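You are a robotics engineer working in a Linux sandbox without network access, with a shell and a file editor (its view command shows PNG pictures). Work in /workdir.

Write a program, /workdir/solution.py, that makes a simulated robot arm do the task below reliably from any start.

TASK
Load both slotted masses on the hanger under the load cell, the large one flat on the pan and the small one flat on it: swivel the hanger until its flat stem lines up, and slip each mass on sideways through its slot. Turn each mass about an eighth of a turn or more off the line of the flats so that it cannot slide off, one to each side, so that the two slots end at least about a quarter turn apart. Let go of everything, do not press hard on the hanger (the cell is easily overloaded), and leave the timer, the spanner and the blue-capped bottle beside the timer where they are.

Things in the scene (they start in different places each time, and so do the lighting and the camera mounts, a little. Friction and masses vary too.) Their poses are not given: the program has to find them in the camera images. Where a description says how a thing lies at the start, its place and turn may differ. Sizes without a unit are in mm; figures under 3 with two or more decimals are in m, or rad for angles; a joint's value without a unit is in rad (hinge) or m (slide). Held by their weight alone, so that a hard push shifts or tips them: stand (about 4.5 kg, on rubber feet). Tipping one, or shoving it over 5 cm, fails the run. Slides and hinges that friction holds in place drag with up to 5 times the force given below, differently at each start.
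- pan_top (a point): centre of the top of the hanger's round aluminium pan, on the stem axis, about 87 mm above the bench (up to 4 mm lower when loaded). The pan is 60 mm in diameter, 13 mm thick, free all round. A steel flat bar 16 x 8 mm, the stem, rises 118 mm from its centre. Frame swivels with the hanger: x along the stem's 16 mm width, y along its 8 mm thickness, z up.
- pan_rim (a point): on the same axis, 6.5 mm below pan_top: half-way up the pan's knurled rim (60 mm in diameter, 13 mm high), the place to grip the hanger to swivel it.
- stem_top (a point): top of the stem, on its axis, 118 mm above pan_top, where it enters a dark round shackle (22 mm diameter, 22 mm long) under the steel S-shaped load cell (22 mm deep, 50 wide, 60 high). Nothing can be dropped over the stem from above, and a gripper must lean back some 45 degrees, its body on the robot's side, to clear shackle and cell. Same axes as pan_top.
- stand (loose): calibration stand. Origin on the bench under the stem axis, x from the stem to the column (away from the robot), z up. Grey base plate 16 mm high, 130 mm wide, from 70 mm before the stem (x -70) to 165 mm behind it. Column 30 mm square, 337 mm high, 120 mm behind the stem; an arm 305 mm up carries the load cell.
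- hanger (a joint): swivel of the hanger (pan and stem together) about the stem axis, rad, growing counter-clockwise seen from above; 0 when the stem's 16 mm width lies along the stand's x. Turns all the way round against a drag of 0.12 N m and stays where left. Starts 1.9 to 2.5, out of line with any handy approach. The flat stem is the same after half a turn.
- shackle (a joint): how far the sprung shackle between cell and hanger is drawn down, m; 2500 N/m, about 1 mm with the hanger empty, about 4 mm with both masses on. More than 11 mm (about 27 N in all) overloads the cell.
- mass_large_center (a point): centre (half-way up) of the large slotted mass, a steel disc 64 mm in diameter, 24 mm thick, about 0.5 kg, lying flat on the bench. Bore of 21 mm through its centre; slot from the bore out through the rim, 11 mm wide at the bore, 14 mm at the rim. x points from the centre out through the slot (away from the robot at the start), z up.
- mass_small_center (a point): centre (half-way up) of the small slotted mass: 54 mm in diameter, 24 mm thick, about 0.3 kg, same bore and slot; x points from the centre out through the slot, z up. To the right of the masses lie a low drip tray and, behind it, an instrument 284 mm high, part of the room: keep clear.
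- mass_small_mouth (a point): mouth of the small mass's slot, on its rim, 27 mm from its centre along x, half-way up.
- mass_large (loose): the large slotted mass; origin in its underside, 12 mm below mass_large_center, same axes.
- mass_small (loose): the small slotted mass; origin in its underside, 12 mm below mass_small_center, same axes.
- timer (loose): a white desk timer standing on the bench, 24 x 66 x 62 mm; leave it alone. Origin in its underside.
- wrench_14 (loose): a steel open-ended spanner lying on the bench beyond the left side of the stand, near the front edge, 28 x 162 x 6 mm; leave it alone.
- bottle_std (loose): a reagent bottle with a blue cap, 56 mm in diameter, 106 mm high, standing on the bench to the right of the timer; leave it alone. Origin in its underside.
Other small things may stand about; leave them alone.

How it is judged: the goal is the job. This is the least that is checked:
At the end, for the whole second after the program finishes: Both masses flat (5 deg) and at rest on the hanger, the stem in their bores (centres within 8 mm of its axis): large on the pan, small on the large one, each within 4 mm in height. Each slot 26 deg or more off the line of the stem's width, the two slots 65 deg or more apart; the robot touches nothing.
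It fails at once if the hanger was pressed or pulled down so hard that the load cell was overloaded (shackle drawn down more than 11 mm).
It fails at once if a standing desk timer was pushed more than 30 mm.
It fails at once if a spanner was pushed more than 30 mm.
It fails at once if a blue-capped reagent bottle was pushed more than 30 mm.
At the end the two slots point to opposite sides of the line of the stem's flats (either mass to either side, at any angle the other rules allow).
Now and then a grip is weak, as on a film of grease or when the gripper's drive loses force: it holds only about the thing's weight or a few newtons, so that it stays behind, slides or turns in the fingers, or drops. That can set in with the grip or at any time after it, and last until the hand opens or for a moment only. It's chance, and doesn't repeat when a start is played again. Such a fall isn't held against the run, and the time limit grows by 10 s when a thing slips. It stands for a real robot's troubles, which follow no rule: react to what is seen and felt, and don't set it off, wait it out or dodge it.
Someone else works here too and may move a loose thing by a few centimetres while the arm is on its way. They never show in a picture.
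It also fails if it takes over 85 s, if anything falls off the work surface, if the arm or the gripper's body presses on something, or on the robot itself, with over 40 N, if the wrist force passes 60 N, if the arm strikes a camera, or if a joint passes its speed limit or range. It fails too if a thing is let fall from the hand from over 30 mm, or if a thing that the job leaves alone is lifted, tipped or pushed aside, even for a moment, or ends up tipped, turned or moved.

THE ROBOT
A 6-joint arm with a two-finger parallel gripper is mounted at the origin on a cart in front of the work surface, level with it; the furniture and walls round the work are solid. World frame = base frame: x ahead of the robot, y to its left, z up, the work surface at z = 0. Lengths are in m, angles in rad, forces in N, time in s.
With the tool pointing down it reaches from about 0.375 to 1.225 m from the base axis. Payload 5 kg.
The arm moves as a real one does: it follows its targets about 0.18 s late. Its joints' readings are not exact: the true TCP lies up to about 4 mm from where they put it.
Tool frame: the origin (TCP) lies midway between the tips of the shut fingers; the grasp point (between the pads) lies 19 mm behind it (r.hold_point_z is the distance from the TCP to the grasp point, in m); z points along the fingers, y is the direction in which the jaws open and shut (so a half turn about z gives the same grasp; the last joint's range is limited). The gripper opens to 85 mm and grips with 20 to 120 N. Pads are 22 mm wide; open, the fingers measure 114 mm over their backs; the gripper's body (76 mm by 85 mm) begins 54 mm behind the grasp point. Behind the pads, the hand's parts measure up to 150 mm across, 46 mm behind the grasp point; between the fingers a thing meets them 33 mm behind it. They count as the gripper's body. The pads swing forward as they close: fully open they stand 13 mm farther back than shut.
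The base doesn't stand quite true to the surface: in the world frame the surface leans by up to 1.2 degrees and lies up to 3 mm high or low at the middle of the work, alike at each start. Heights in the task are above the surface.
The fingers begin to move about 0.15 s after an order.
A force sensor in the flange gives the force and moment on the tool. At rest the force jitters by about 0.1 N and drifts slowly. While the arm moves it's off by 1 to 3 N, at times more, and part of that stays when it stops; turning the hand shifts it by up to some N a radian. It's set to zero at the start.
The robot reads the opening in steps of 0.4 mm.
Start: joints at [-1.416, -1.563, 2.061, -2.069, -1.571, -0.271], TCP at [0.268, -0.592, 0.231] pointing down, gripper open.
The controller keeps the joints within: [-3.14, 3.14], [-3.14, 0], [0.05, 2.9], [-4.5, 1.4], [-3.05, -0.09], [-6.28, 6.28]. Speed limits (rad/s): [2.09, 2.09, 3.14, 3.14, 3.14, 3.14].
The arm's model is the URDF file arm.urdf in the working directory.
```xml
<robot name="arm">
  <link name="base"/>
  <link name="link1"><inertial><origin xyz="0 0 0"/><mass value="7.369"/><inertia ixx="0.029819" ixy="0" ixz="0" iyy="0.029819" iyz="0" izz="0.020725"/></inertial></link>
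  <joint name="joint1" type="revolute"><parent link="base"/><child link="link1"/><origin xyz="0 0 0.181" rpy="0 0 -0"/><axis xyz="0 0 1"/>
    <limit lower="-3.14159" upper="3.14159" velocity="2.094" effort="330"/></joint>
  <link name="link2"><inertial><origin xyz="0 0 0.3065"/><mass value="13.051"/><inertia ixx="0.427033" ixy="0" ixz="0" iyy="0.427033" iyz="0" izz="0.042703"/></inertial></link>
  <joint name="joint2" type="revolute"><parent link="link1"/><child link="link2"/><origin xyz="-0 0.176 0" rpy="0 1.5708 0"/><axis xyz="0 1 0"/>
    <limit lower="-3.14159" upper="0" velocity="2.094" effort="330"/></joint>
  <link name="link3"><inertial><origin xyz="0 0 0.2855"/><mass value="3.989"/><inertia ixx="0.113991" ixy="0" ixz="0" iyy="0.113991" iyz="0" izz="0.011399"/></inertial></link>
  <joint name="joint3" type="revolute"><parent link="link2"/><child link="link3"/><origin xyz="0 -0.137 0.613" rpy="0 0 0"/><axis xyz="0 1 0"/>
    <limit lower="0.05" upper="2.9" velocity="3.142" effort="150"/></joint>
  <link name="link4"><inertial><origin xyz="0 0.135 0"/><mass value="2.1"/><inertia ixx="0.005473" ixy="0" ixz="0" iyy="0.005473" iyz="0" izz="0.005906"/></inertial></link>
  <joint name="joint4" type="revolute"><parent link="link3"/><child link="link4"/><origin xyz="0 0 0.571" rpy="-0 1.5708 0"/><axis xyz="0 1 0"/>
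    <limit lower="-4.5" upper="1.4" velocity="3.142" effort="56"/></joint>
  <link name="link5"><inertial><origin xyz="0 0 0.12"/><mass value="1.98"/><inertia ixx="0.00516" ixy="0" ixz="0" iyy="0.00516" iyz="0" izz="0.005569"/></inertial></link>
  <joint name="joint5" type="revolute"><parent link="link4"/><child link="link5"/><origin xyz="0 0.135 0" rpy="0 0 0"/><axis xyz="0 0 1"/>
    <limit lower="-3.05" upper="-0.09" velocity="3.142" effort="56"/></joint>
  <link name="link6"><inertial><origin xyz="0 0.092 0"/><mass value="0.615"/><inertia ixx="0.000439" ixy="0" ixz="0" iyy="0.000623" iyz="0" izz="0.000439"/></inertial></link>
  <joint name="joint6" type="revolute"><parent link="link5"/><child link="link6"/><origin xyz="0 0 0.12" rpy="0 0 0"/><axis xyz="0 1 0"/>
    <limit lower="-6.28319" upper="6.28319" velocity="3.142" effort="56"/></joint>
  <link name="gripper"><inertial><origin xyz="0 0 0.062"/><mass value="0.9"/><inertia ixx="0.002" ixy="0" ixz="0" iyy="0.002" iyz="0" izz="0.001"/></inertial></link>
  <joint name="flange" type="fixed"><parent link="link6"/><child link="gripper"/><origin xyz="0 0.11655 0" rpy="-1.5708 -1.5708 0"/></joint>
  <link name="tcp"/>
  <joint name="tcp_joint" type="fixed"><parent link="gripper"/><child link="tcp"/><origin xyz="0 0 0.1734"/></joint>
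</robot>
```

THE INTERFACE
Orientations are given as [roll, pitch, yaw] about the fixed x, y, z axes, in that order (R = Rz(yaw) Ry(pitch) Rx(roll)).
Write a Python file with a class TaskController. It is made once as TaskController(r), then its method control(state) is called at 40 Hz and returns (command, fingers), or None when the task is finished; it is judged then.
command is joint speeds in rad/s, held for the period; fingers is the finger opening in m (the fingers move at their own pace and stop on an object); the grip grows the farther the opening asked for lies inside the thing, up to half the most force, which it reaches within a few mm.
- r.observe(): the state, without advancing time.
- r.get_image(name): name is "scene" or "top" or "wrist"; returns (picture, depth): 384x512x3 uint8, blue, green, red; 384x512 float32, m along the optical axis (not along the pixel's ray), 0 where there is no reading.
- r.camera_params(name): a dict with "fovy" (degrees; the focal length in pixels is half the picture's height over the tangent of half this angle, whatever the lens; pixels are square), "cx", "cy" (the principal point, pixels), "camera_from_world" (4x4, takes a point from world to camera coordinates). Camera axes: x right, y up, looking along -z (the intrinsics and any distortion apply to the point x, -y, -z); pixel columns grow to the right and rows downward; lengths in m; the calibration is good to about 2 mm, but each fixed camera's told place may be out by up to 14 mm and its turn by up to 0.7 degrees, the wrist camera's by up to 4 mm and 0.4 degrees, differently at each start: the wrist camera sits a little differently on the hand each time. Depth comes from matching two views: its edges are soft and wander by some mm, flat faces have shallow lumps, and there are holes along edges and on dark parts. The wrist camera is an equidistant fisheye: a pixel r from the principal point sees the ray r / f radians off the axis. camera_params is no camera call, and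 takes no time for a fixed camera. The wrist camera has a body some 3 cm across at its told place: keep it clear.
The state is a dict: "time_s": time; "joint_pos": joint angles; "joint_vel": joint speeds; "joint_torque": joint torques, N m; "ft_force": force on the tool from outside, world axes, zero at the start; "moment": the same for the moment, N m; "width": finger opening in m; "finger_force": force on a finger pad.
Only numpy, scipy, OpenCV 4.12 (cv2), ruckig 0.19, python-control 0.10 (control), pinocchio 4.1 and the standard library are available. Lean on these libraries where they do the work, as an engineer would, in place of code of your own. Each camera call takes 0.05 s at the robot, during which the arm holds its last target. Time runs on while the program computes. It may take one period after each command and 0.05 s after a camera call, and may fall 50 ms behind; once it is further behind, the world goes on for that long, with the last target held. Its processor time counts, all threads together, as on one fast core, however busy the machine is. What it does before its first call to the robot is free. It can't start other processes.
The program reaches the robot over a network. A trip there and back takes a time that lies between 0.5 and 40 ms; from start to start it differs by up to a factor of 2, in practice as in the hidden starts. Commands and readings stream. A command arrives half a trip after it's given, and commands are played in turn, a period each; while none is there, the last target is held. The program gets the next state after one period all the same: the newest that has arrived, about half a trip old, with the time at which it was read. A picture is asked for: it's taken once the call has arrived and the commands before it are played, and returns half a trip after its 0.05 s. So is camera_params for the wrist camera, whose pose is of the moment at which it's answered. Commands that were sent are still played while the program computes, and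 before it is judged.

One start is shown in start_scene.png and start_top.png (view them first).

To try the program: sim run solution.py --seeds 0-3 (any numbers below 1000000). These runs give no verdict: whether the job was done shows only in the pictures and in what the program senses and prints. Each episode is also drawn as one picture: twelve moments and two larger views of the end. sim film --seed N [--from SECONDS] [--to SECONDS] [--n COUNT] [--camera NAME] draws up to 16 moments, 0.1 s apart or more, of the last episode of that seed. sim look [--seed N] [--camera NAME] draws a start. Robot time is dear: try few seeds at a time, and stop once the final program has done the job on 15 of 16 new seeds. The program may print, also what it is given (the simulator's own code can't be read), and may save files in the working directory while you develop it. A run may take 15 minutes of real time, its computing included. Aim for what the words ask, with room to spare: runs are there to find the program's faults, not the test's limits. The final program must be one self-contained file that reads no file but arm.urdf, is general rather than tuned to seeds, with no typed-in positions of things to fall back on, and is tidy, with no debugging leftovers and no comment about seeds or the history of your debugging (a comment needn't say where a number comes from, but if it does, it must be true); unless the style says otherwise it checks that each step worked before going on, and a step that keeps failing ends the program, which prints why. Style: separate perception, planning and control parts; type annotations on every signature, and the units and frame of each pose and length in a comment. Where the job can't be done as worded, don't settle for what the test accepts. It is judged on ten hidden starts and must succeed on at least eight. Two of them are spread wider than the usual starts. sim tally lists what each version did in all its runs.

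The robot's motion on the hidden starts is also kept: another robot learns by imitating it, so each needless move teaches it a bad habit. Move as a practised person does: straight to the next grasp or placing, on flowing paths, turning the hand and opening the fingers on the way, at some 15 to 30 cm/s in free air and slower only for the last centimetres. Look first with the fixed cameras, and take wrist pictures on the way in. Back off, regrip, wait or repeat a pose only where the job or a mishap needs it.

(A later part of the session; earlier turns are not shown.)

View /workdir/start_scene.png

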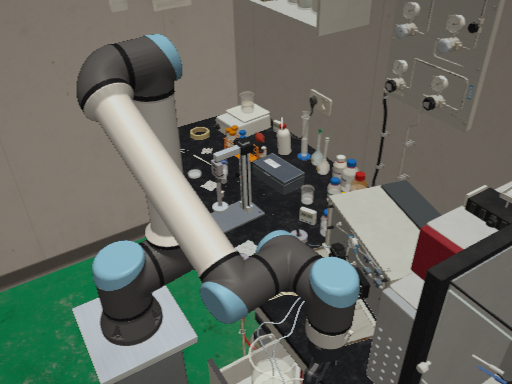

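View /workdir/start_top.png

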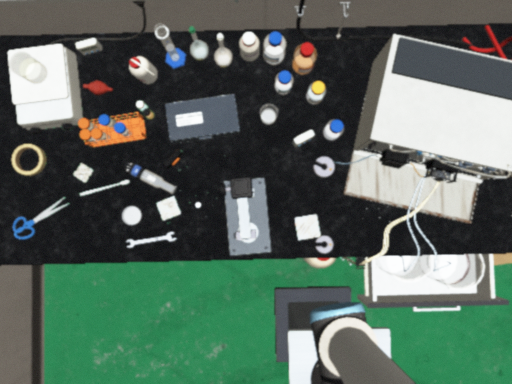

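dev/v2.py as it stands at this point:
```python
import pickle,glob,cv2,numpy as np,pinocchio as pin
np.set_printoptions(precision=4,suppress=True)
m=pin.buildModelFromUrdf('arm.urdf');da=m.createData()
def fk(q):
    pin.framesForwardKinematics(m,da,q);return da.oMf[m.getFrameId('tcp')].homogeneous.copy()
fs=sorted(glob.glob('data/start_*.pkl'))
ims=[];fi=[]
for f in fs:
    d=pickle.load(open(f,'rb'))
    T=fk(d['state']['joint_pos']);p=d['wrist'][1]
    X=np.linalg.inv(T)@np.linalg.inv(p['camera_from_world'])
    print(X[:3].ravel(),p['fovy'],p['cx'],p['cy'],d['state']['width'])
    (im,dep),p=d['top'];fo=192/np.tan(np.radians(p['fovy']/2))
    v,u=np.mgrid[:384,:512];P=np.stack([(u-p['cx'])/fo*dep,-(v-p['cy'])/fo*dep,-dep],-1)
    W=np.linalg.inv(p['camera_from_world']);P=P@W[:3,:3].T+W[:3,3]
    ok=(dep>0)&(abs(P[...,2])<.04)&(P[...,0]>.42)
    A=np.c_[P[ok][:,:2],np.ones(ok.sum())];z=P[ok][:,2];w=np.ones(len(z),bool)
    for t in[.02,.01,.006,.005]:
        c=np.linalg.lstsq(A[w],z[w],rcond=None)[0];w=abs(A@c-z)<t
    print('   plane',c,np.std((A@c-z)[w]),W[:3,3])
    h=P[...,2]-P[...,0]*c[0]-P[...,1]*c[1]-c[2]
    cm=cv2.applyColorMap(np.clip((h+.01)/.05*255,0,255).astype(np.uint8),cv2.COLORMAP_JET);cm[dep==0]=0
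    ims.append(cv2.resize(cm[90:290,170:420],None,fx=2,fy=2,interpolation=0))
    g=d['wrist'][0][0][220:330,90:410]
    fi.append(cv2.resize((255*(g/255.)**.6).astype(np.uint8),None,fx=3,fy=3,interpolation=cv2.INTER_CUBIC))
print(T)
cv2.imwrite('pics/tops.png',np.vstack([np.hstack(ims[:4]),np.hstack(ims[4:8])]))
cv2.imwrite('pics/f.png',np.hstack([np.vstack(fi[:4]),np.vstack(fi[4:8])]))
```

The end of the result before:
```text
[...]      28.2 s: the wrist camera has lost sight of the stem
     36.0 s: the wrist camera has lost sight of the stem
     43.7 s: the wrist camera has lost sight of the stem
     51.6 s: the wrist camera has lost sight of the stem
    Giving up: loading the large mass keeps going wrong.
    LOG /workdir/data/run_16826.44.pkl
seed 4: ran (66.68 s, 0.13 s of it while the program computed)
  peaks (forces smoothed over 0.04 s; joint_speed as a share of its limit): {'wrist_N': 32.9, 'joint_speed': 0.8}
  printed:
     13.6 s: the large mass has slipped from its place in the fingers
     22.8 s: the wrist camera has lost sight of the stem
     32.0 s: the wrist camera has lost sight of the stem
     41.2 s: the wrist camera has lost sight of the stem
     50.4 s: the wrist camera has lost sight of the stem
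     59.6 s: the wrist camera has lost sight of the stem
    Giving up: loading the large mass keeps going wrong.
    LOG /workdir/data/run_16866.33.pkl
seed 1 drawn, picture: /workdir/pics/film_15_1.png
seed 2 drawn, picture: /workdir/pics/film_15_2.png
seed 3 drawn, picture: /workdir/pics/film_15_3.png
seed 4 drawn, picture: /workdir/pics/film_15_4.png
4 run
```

```bash
cd /workdir; python dev/show.py data/run_16866.33.pkl | head -32; python dev/show.py data/run_16704.22.pkl; sim film --seed 2 --from 9 --to 17.7 --n 12 --camera wrist
```

View /workdir/pics/sheet.png

View /workdir/pics/plot.png

View /workdir/pics/film_15_2.png

```text
0.00 mount_correction 0 [-0.00075113 -0.00124286 -0.00301615]  [11ms]
0.00 plan_job 0 line 55 swivel -61 pan 10 side 1  [16ms]
0.00 plan_route 0 [[0.42, -0.13, 0.17, -0.49, 0.45], [0.39, 0.35, 0.12, 0.17, 0.91]]  [12ms]
3.63 see_hanger 1 top [477.1 360.8 100.4] h 122.5 tilt 0.0  [14ms]
3.66 see_mass 1 top [498.  -54.6  36.5] h 103.6 tilt 0.4  [13ms]
3.74 see_mass 1 top [595.2 145.9  37.6] h 82.5 tilt 1.1  [18ms]
3.77 plan_job 1 line 50 swivel -72 pan 10 side 1  [19ms]
4.12 see_hanger 2 top [476.9 360.2  99.9] h 120.8 tilt 0.0  [20ms]
4.54 see_hanger 3 top [477.1 359.9  99.9] h 120.9 tilt 0.0  [12ms]
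7.34 see_hanger 4 top [477.6 359.1  98.3] h 50.6 tilt 0.0  [22ms]
7.34 plan_pick 4 pt [  3.8   0.  -17.9] lean 52.0 skew 36.0  [4ms]
7.34 plan_pick 4 pt [  3.8   0.  -17.9] lean 52.0 skew 36.0  [4ms]
7.34 plan_route 4 [[0.57, 0.17, 0.1, 0.06, 0.91], [0.48, -0.09, 0.09, 1.18, 0.91]]  [16ms]
10.07 see_mass 5 None  [6ms]
10.09 see_mass 6 top [491.5 -94.5  37.7] h 87.4 tilt 0.9  [20ms]
10.64 see_mass 7 top [491.3 -94.6  37.8] h 87.1 tilt 1.1  [19ms]
11.59 plan_route 7 [[0.56, 0.12, 0.1, 0.57, 0.91], [0.43, 0.3, 0.13, 0.26, 0.91]]  [14ms]
12.14 see_held_mass 8 top [495.9 -82.6  60.7] h 86.1 tilt 0.9 pt [  3.9  -0.3 -16.8] lean 52.0 skew 36.1 [18ms]
13.60 see_held_mass 9 None  [0ms]
13.90 plan_route 9 [[0.56, 0.12, 0.09, 0.57, 0.91], [0.49, -0.09, 0.06, 0.89, 0.91]]  [13ms]
19.27 see_mass 10 top [490.6 -95.9  37.8] h 86.7 tilt 0.9  [26ms]
19.27 plan_pick 10 pt [  3.8   0.  -17.9] lean 52.0 skew 36.0  [4ms]
19.27 plan_pick 10 pt [  3.8   0.  -17.9] lean 52.0 skew 36.0  [0ms]
19.27 plan_route 10 [[0.47, -0.12, 0.09, 0.89, 0.91]]  [0ms]
19.27 see_mass 11 top [490.6 -95.9  37.8] h 86.6 tilt 0.9  [18ms]
19.93 see_mass 12 top [490.6 -95.7  37.8] h 86.6 tilt 1.0  [21ms]
20.77 plan_route 12 [[0.56, 0.12, 0.1, 0.57, 0.91], [0.43, 0.3, 0.13, 0.26, 0.91]]  [12ms]
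21.32 see_held_mass 13 top [494.7 -84.4  60. ] h 85.5 tilt 1.0 pt [  3.9  -0.3 -16.8] lean 52.2 skew 35.9 [12ms]
22.77 see_held_mass 14 top [472.5 248.2 114.7] h 55.4 tilt 1.2 pt [  3.8  -0.2 -16.7] lean 52.1 skew 35.2 [14ms]
22.77 see_hanger 14 None  [4ms]
23.07 plan_route 14 [[0.56, 0.12, 0.09, 0.58, 0.91], [0.49, -0.1, 0.06, 0.9, 0.91]]  [16ms]
28.45 see_mass 15 top [489.8 -97.   38.2] h 87.2 tilt 1.0  [29ms]
0.00 mount_correction 0 [0.0015775  0.00162416 0.00091231]  [12ms]
0.00 plan_job 0 line 44 swivel 89 pan -30 side 1  [20ms]
0.00 plan_route 0 [[0.44, -0.1, 0.18, -0.83, 0.46], [0.41, 0.43, 0.12, -0.52, 0.91]]  [16ms]
3.94 see_hanger 1 top [496.6 371.1  96.8] h 129.9 tilt 0.0  [18ms]
3.97 see_mass 1 top [479.8 123.2  33.1] h 97.8 tilt 0.2  [18ms]
4.05 see_mass 1 None  [11ms]
4.08 plan_job 1 line 39 swivel 89 pan -30 side 1  [16ms]
4.42 see_hanger 2 top [496.9 370.8  95.8] h 129.4 tilt 0.0  [16ms]
4.85 see_hanger 3 top [497.1 370.7  96.2] h 129.9 tilt 0.0  [12ms]
8.03 see_hanger 4 top [496.4 370.1  98.6] h 219.3 tilt 0.0  [17ms]
8.03 plan_pick 4 pt [  3.8   0.  -17.9] lean 52.0 skew 24.0  [4ms]
8.03 plan_pick 4 pt [  3.8   0.  -17.9] lean 52.0 skew 24.0  [4ms]
8.03 plan_route 4 [[0.47, 0.09, 0.09, 1.29, 0.91]]  [4ms]
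9.62 see_mass 5 top [481.4 118.2  36.6] h 97.5 tilt 0.8  [18ms]
10.20 see_mass 6 top [481.3 118.   36.5] h 97.2 tilt 0.9  [15ms]
11.07 plan_route 6 [[0.52, 0.23, 0.1, 0.77, 0.91], [0.44, 0.32, 0.13, 0.27, 0.91]]  [12ms]
11.62 see_held_mass 7 top [486.4 130.1  60.2] h 94.2 tilt 1.1 pt [  3.9   0.  -16.7] lean 52.5 skew 23.9 [17ms]
12.41 see_held_mass 8 top [482.9 276.7 101.2] h 55.3 tilt 3.5 pt [  3.9   0.1 -16.7] lean 52.6 skew 24.1 [14ms]
12.41 see_hanger 8 top [495.9 371.   98.7] h 40.2 tilt 0.0  [19ms]
12.98 see_held_mass 9 top [451.8 333.2 126. ] h 40.8 tilt 0.9 pt [  3.8   0.2 -16.9] lean 52.5 skew 24.6 [15ms]
12.98 see_hanger 9 top [496.2 371.1  98.2] h 43.2 tilt 0.0  [12ms]
14.08 see_held_mass 10 top [493.5 368.9 125.8] h 38.5 tilt 0.8 pt [  3.9   0.  -16.8] lean 52.3 skew 23.0 [12ms]
14.08 see_hanger 10 top [496.4 371.   98.2] h 41.9 tilt 0.0  [12ms]
16.48 see_mass 11 None  [12ms]
17.66 see_mass 12 top [496.5 369.3 121.1] h 94.1 tilt 0.7  [20ms]
17.66 plan_pick 12 pt [  3.8   0.  -15.7] lean 52.0 skew -30.0  [4ms]
17.66 plan_pick 12 pt [  3.8   0.  -15.7] lean 52.0 skew -30.0  [4ms]
17.66 plan_route 12 [[0.49, -0.05, 0.09, 1.75, 0.91]]  [0ms]
19.21 see_mass 13 top [487.  -16.3  36.6] h 63.7 tilt 0.9  [17ms]
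19.78 see_mass 14 top [486.9 -16.5  36.5] h 63.8 tilt 1.1  [16ms]
20.67 plan_route 14 [[0.44, 0.33, 0.15, 1.18, 0.91]]  [3ms]
21.22 see_held_mass 15 top [485.9  -4.9  60.2] h 62.8 tilt 0.7 pt [  4.    0.1 -14.9] lean 52.5 skew -30.1 [11ms]
22.34 see_held_mass 16 top [454.2 266.9 132.1] h 43.2 tilt 1.1 pt [  3.8   0.2 -15.1] lean 52.6 skew -29.1 [13ms]
22.34 see_hanger 16 top [497.2 370.  121.2] h 39.3 tilt 0.0  [12ms]
22.94 see_held_mass 17 top [457.5 337.5 148.9] h 37.7 tilt 0.6 pt [  3.9   0.1 -15. ] lean 52.8 skew -30.6 [16ms]
22.94 see_hanger 17 top [493.1 372.  121.1] h 96.0 tilt 0.0  [24ms]
23.52 see_held_mass 18 top [448.5 330.2 148.6] h 37.8 tilt 0.6 pt [  3.9   0.1 -14.9] lean 52.7 skew -30.5 [11ms]
23.52 see_hanger 18 top [496.8 370.4 121.1] h 38.7 tilt 0.0  [16ms]
24.12 see_held_mass 19 top [456.9 338.1 149. ] h 38.6 tilt 0.5 pt [  3.9   0.1 -14.9] lean 52.8 skew -30.5 [11ms]
24.12 see_hanger 19 top [496.9 370.3 121.1] h 39.3 tilt 0.0  [12ms]
25.09 see_held_mass 20 top [494.4 368.2 149. ] h 41.0 tilt 0.5 pt [  4.    0.2 -14.8] lean 52.5 skew -28.3 [17ms]
25.09 see_hanger 20 top [496.8 370.4 121.1] h 39.3 tilt 0.0  [20ms]
27.40 see_mass 21 top [495.7 369.9 142.8] h -13.4 tilt 0.1  [24ms]
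gaps [(0.1, 0.12)] t0 0.1
picture: /workdir/pics/part_0_2.png
```

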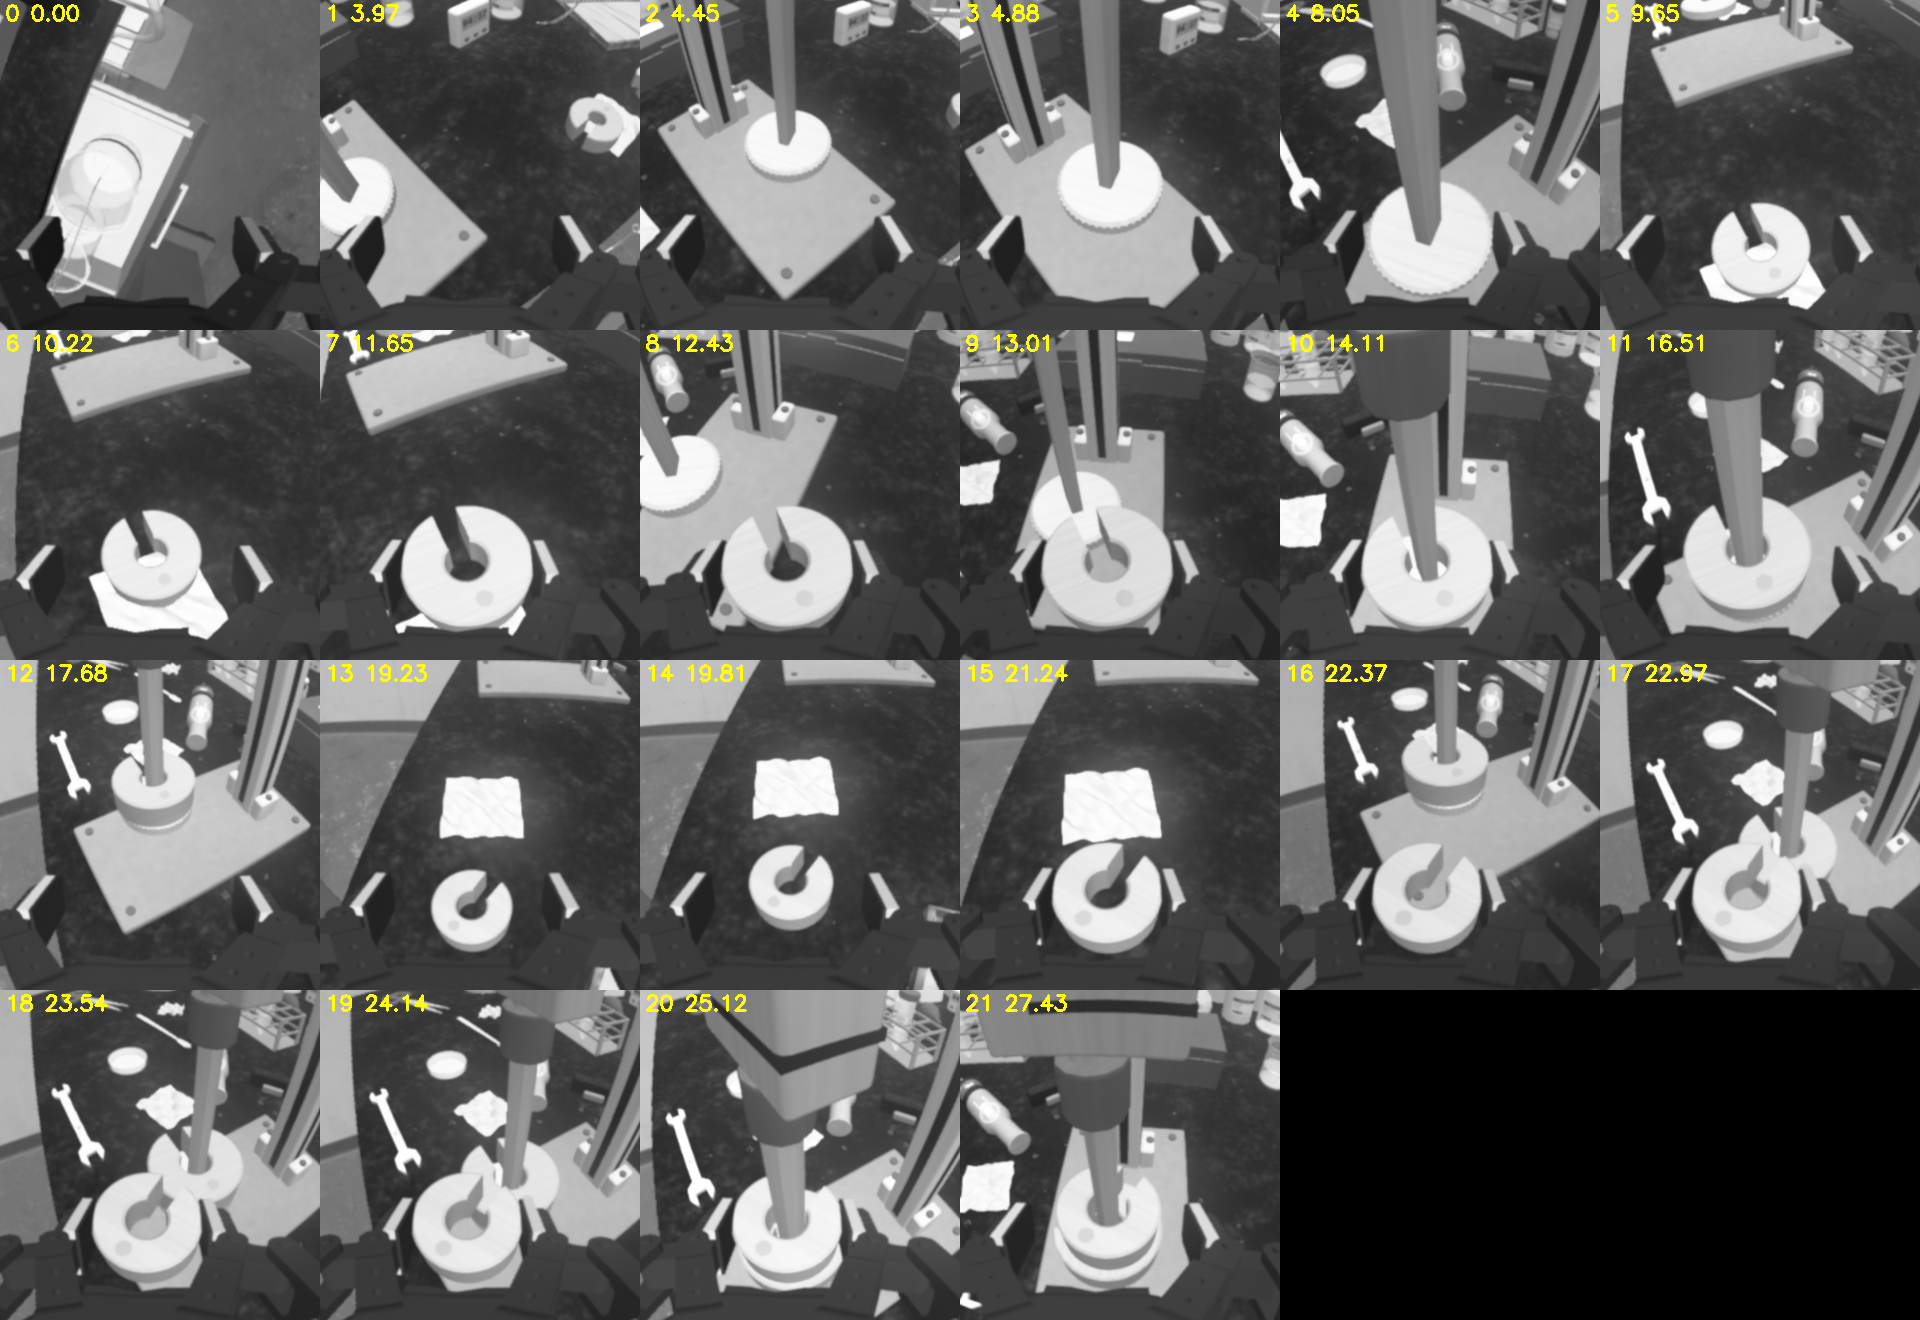

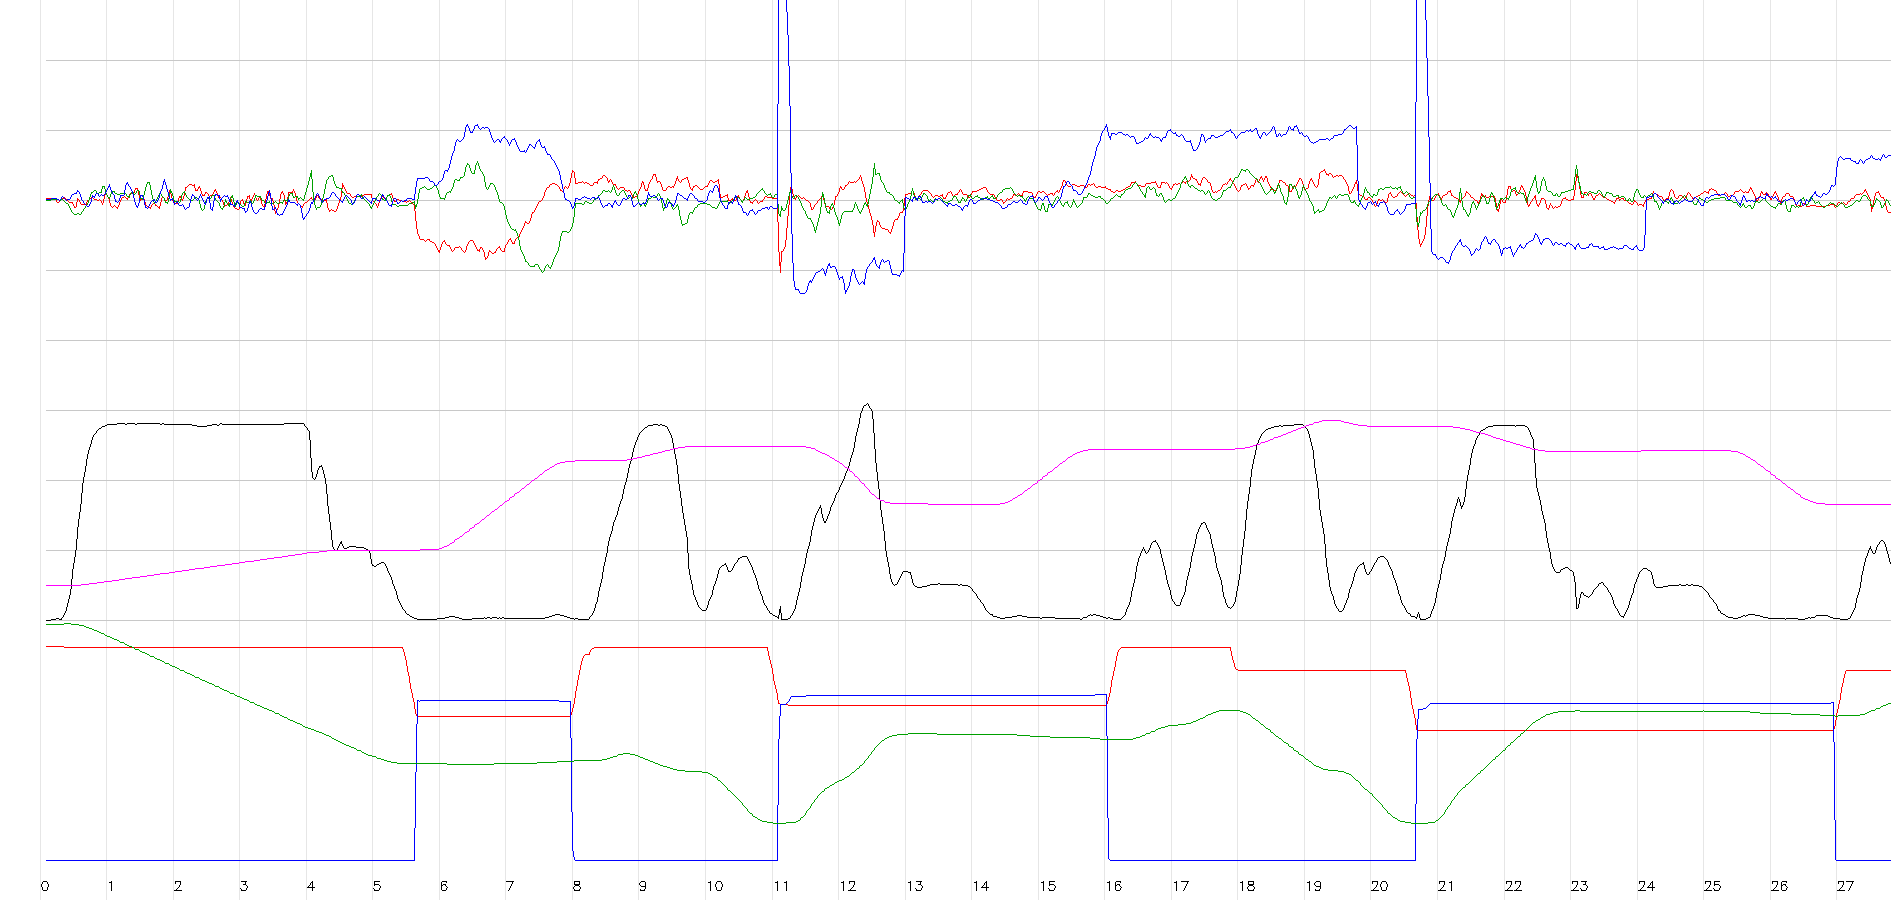

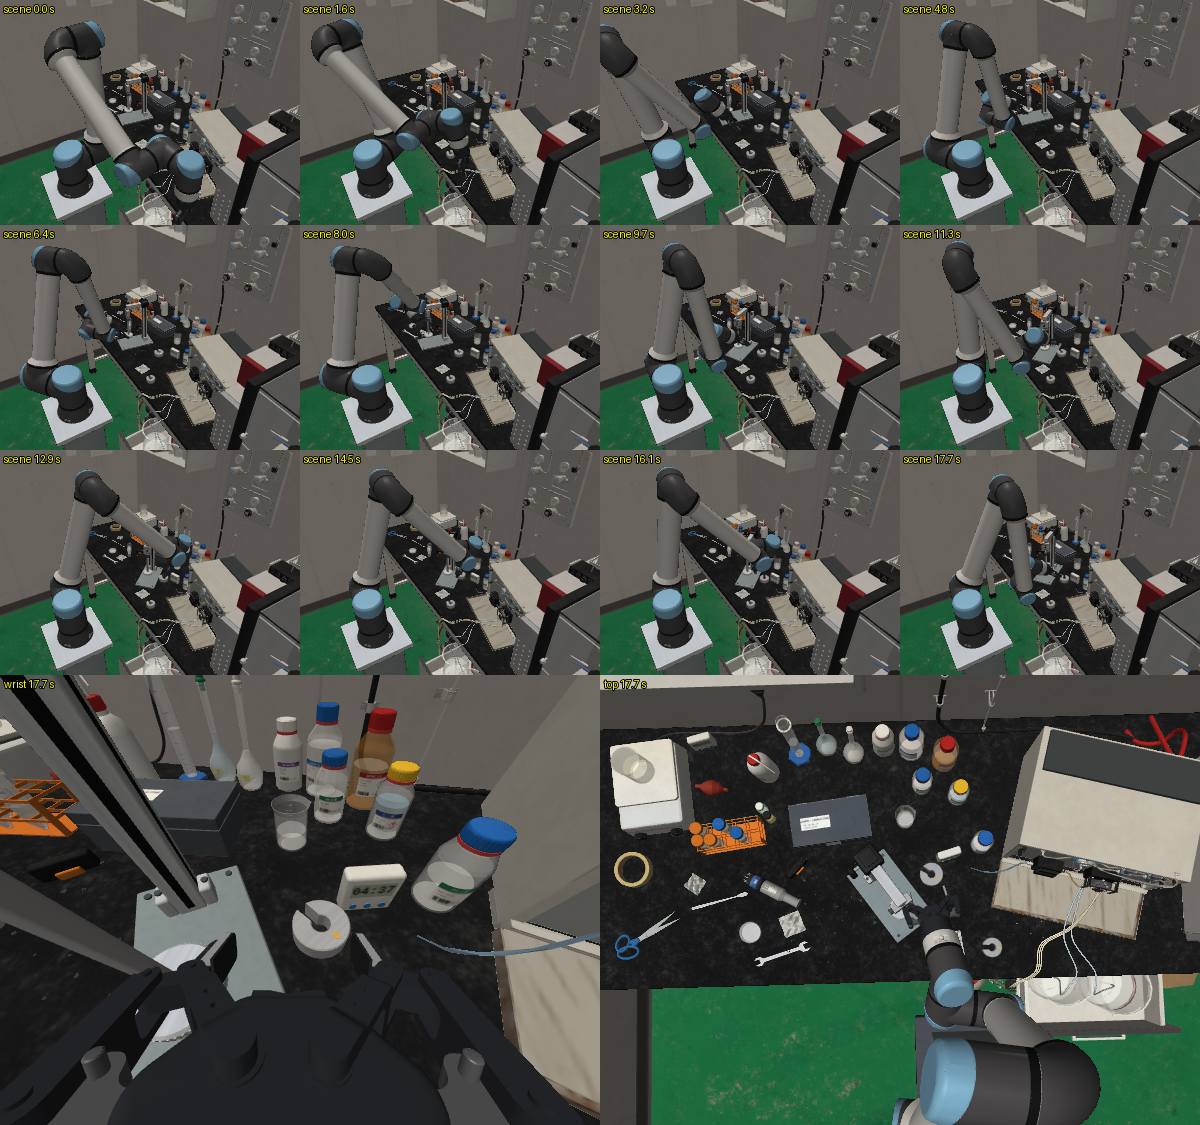

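```bash
cd /workdir; cat > dev/lib.py <<'E'
import pickle,sys,time,glob
exec(open('/workdir/solution.py').read())
np.set_printoptions(precision=2,suppress=True,linewidth=170)
LENS=Lens({'fovy': 65.70646984690485, 'cx': 258.6922565447361, 'cy': 188.17693680675725},True)
def load(f):
    h=open(f,'rb');L=pickle.load(h)
    if isinstance(L,dict):return L
    h.seek(0);L=dict(ticks=[],views=[],calls=[])
    while True:
        try:k,x=pickle.load(h);L.setdefault(k,[]).append(x)
        except EOFError:return L
def V(L,i):
    p=L['views'][i];return View(p['grey'],p['depth'],LENS,p['pose'],p['hand'])
def args(c):return [Disc(*a) if isinstance(a,tuple) else ({LARGE.name:LARGE,SMALL.name:SMALL}[a] if isinstance(a,str) else a) for a in c[4]]
E
cat > dev/t6.py <<'E'
exec(open('dev/lib.py').read())
L=load('data/run_16704.22.pkl');v=V(L,11);c=[c for c in L['calls'] if c[2]==11][0];m,g,*_=args(c)
pts=v.cloud(g.top,.07);top=find_ring(pts,g.top,m.radius,.03,.006);print(top,g.top)
f=fit_face(pts,Disc(top,0.,UP),m.radius,(.005,.003,.0015,.001));print(f,find_slot(v,f,m.radius))
angles = np.radians(np.arange(60, 130, 3.0))
fan = np.linspace(BORE_RADIUS + 0.005, m.radius - 0.004, 8)[:, None, None] * along(angles)
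print(1e3*v.gap(transform(f.pose, fan)).round(3))
L=load('data/run_16866.33.pkl');v=V(L,9);cv2.imwrite('pics/f.png',np.hstack([V(L,8).grey,v.grey,V(L,14).grey]))
T=L['ticks'];print(np.array([np.r_[x[0],x[6],x[3],1e3*(x[2]-x[1])[:3]] for x in T if 12.4<x[0]<14 or 18.3<x[0]<18.9])[::2])
E
python dev/t6.py
```

View /workdir/pics/f.png

```text
[0.5  0.37 0.12] [0.5  0.37 0.12]
Disc(top=array([0.5 , 0.37, 0.12]), heading=0.0, normal=array([-0.01,  0.01,  1.  ])) None
[[-32. -33. -36. -37. -37. -40. -40. -42. -42. -43. -42. -41. -41. -38. -38. -36. -35. -33. -24.  nan  31.   3.  -0.   1.]
 [-34. -37. -38. -38. -41. -42. -44. -45. -45. -47. -46. -43. -42. -40. -39. -37. -32.  -7. 122.  nan   2.  -0.   1.   1.]
 [-34. -37. -39. -41. -43. -46. -46. -46. -47. -49. -47. -47. -44. -43. -42. -39.  nan 103.  86.  12.  -2.  -1.  -0.  -0.]
 [-36. -38. -42. -45. -45. -47. -49. -50. -50. -50. -49. -48. -47. -45. -43.  -3.  94. 128.  nan   2.  -1.   0.   0.  -0.]
 [-37. -41. -43. -43. -46. -49. -51. -53. -54. -52. -54. -50. -48. -47. -43.  -1. 130. 125.  13.  -1.  -0.   1.   0.  -1.]
 [-39. -42. -45. -48. -50. -51. -53. -54. -55. -55. -54. -52. -51. -49. -30. 124. 133.  84.  -0.  -0.  -0.   0.  -0.  -0.]
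 [-41. -43. -47. -50. -52. -53. -56. -56. -58. -58. -56. -55. -53. -50. -25. 134. 132.  23.   1.  -0.  -1.  -1.   1.   0.]
 [-44. -46. -48. -52. -55. -56. -58. -60. -61. -59. -58. -57. -55. -53.  86. 135. 133.  27.   0.  -0.  -0.   0.   0.   0.]]
[[ 12.43  -0.94  -1.49   2.68  -2.54  -0.7   -1.85  -0.28  -1.77  -5.04 -14.63 -48.42  -8.11]
 [ 12.47  -0.91  -1.48   2.7   -2.61  -0.69  -1.79  -0.2   -1.08  -4.99 -15.09 -50.65  -8.48]
 [ 12.53  -0.88  -1.47   2.71  -2.69  -0.69  -1.72  -0.34  -1.22  -4.96 -15.31 -52.08  -8.8 ]
 [ 12.57  -0.85  -1.46   2.72  -2.77  -0.69  -1.64 -12.09 -16.46 -20.54 -15.57 -53.31  -9.43]
 [ 12.62  -0.82  -1.44   2.74  -2.86  -0.69  -1.56 -17.57 -13.59 -26.68 -16.26 -53.73 -10.43]
 [ 12.68  -0.79  -1.42   2.74  -2.96  -0.69  -1.47  -2.03  -3.46 -13.18 -15.98 -53.99 -10.18]
 [ 12.72  -0.75  -1.4    2.75  -3.06  -0.69  -1.39  -2.53  -0.65  -8.8  -15.38 -54.06  -9.85]
 [ 12.78  -0.71  -1.38   2.76  -3.15  -0.7   -1.3   -1.31  -2.51  -5.02 -13.86 -54.    -9.61]
 [ 12.82  -0.67  -1.35   2.76  -3.25  -0.72  -1.21   5.21 -20.19 -19.54 -10.6  -54.26  -9.79]
 [ 12.88  -0.63  -1.33   2.76  -3.34  -0.74  -1.12   2.29 -16.6  -14.81  -5.27 -53.87  -9.74]
 [ 12.93  -0.59  -1.31   2.76  -3.42  -0.76  -1.04   0.99  -9.7  -10.26   1.34 -52.31  -9.5 ]
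 [ 12.97  -0.55  -1.29   2.76  -3.49  -0.79  -0.97   2.9  -13.55 -25.72   8.59 -50.97  -9.94]
 [ 13.03  -0.51  -1.27   2.76  -3.56  -0.81  -0.89  -8.94 -11.17 -23.69  15.22 -49.26 -10.24]
 [ 13.07  -0.47  -1.26   2.77  -3.63  -0.84  -0.83   0.31  -5.65 -33.53  20.7  -47.87 -10.58]
 [ 13.12  -0.44  -1.25   2.77  -3.68  -0.87  -0.76   1.85  -5.16 -19.04  25.07 -46.85 -10.18]
 [ 13.18  -0.4   -1.24   2.78  -3.74  -0.9   -0.71   2.62  -7.63 -20.23  28.04 -46.21  -9.86]
 [ 13.22  -0.37  -1.23   2.79  -3.79  -0.94  -0.65   1.17  -6.7  -29.09  29.56 -45.76 -10.13]
 [ 13.28  -0.33  -1.23   2.8   -3.83  -0.97  -0.59  -0.37  -2.84 -29.35  30.32 -45.27 -10.28]
 [ 13.32  -0.29  -1.22   2.81  -3.87  -1.01  -0.54   0.2   -2.15 -26.36  30.86 -44.95 -10.27]
 [ 13.38  -0.24  -1.22   2.81  -3.91  -1.05  -0.49   1.01  -2.23 -27.46  31.26 -44.84 -10.28]
 [ 13.43  -0.2   -1.22   2.82  -3.94  -1.1   -0.43   2.68  -2.   -29.36  31.49 -44.78 -10.34]
 [ 13.47  -0.15  -1.22   2.82  -3.97  -1.15  -0.38   3.85  -1.96 -28.7   31.65 -44.75 -10.38]
 [ 13.53  -0.1   -1.22   2.82  -3.99  -1.2   -0.33   4.46   0.11 -30.55  31.57 -44.48 -10.4 ]
 [ 13.57  -0.05  -1.22   2.82  -4.01  -1.25  -0.28   6.27  -0.23 -32.01  30.98 -43.49 -10.31]
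 [ 13.62   0.01  -1.22   2.82  -4.01  -1.31  -0.22   1.4   -0.39 -33.27  29.06 -41.   -10.09]
 [ 13.72   0.11  -1.23   2.81  -4.02  -1.41  -0.13   3.14   1.05 -28.53  19.3  -27.54  -7.64]
 [ 13.78   0.15  -1.24   2.81  -4.02  -1.45  -0.1    2.98  -0.87 -28.9   16.75 -24.22  -6.84]
 [ 13.82   0.18  -1.24   2.8   -4.01  -1.49  -0.07   4.69  -2.34 -28.29  13.39 -19.69  -5.89]
 [ 13.88   0.22  -1.24   2.8   -4.01  -1.52  -0.04   4.46  -2.22 -28.85   9.64 -14.61  -4.91]
 [ 13.93   0.24  -1.25   2.79  -4.    -1.55  -0.02   1.96  -0.52 -26.05   6.16  -9.89  -3.92]
 [ 13.97   0.26  -1.25   2.79  -4.    -1.57  -0.     1.12   0.2  -26.17   3.27  -6.02  -3.13]
 [ 18.35  -1.04  -1.4    2.62  -2.37  -0.75  -2.11   0.69   0.72   0.25  -0.16   0.14   0.61]
 [ 18.4   -1.04  -1.4    2.62  -2.37  -0.75  -2.11   0.67   0.74   0.35  -0.16   0.13   0.34]
 [ 18.45  -1.04  -1.4    2.62  -2.37  -0.75  -2.11   0.55   0.91   0.42  -0.16   0.14   0.15]
 [ 18.5   -1.04  -1.4    2.62  -2.37  -0.75  -2.11  -0.27   0.57   3.89  -0.11   0.12   0.08]
 [ 18.55  -1.04  -1.4    2.62  -2.37  -0.75  -2.11   0.57   0.61   5.12  -0.     0.06   0.03]
 [ 18.6   -1.04  -1.4    2.62  -2.37  -0.75  -2.11   0.48   0.77   5.03   0.17   0.23  -0.39]
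 [ 18.65  -1.04  -1.4    2.62  -2.37  -0.75  -2.11   0.52   0.6    5.15   0.63   0.78  -1.54]
 [ 18.7   -1.04  -1.4    2.62  -2.37  -0.75  -2.11   0.35   0.87   5.01   1.49   1.9   -3.76]
 [ 18.75  -1.04  -1.4    2.62  -2.37  -0.75  -2.11   0.61   0.96   4.88   2.78   3.53  -7.08]
 [ 18.8   -1.04  -1.41   2.62  -2.37  -0.75  -2.11   0.67   1.17   4.56   4.38   5.55 -11.14]
 [ 18.85  -1.04  -1.41   2.62  -2.36  -0.76  -2.11   0.67   1.39   3.83   6.04   7.64 -15.35]]
```

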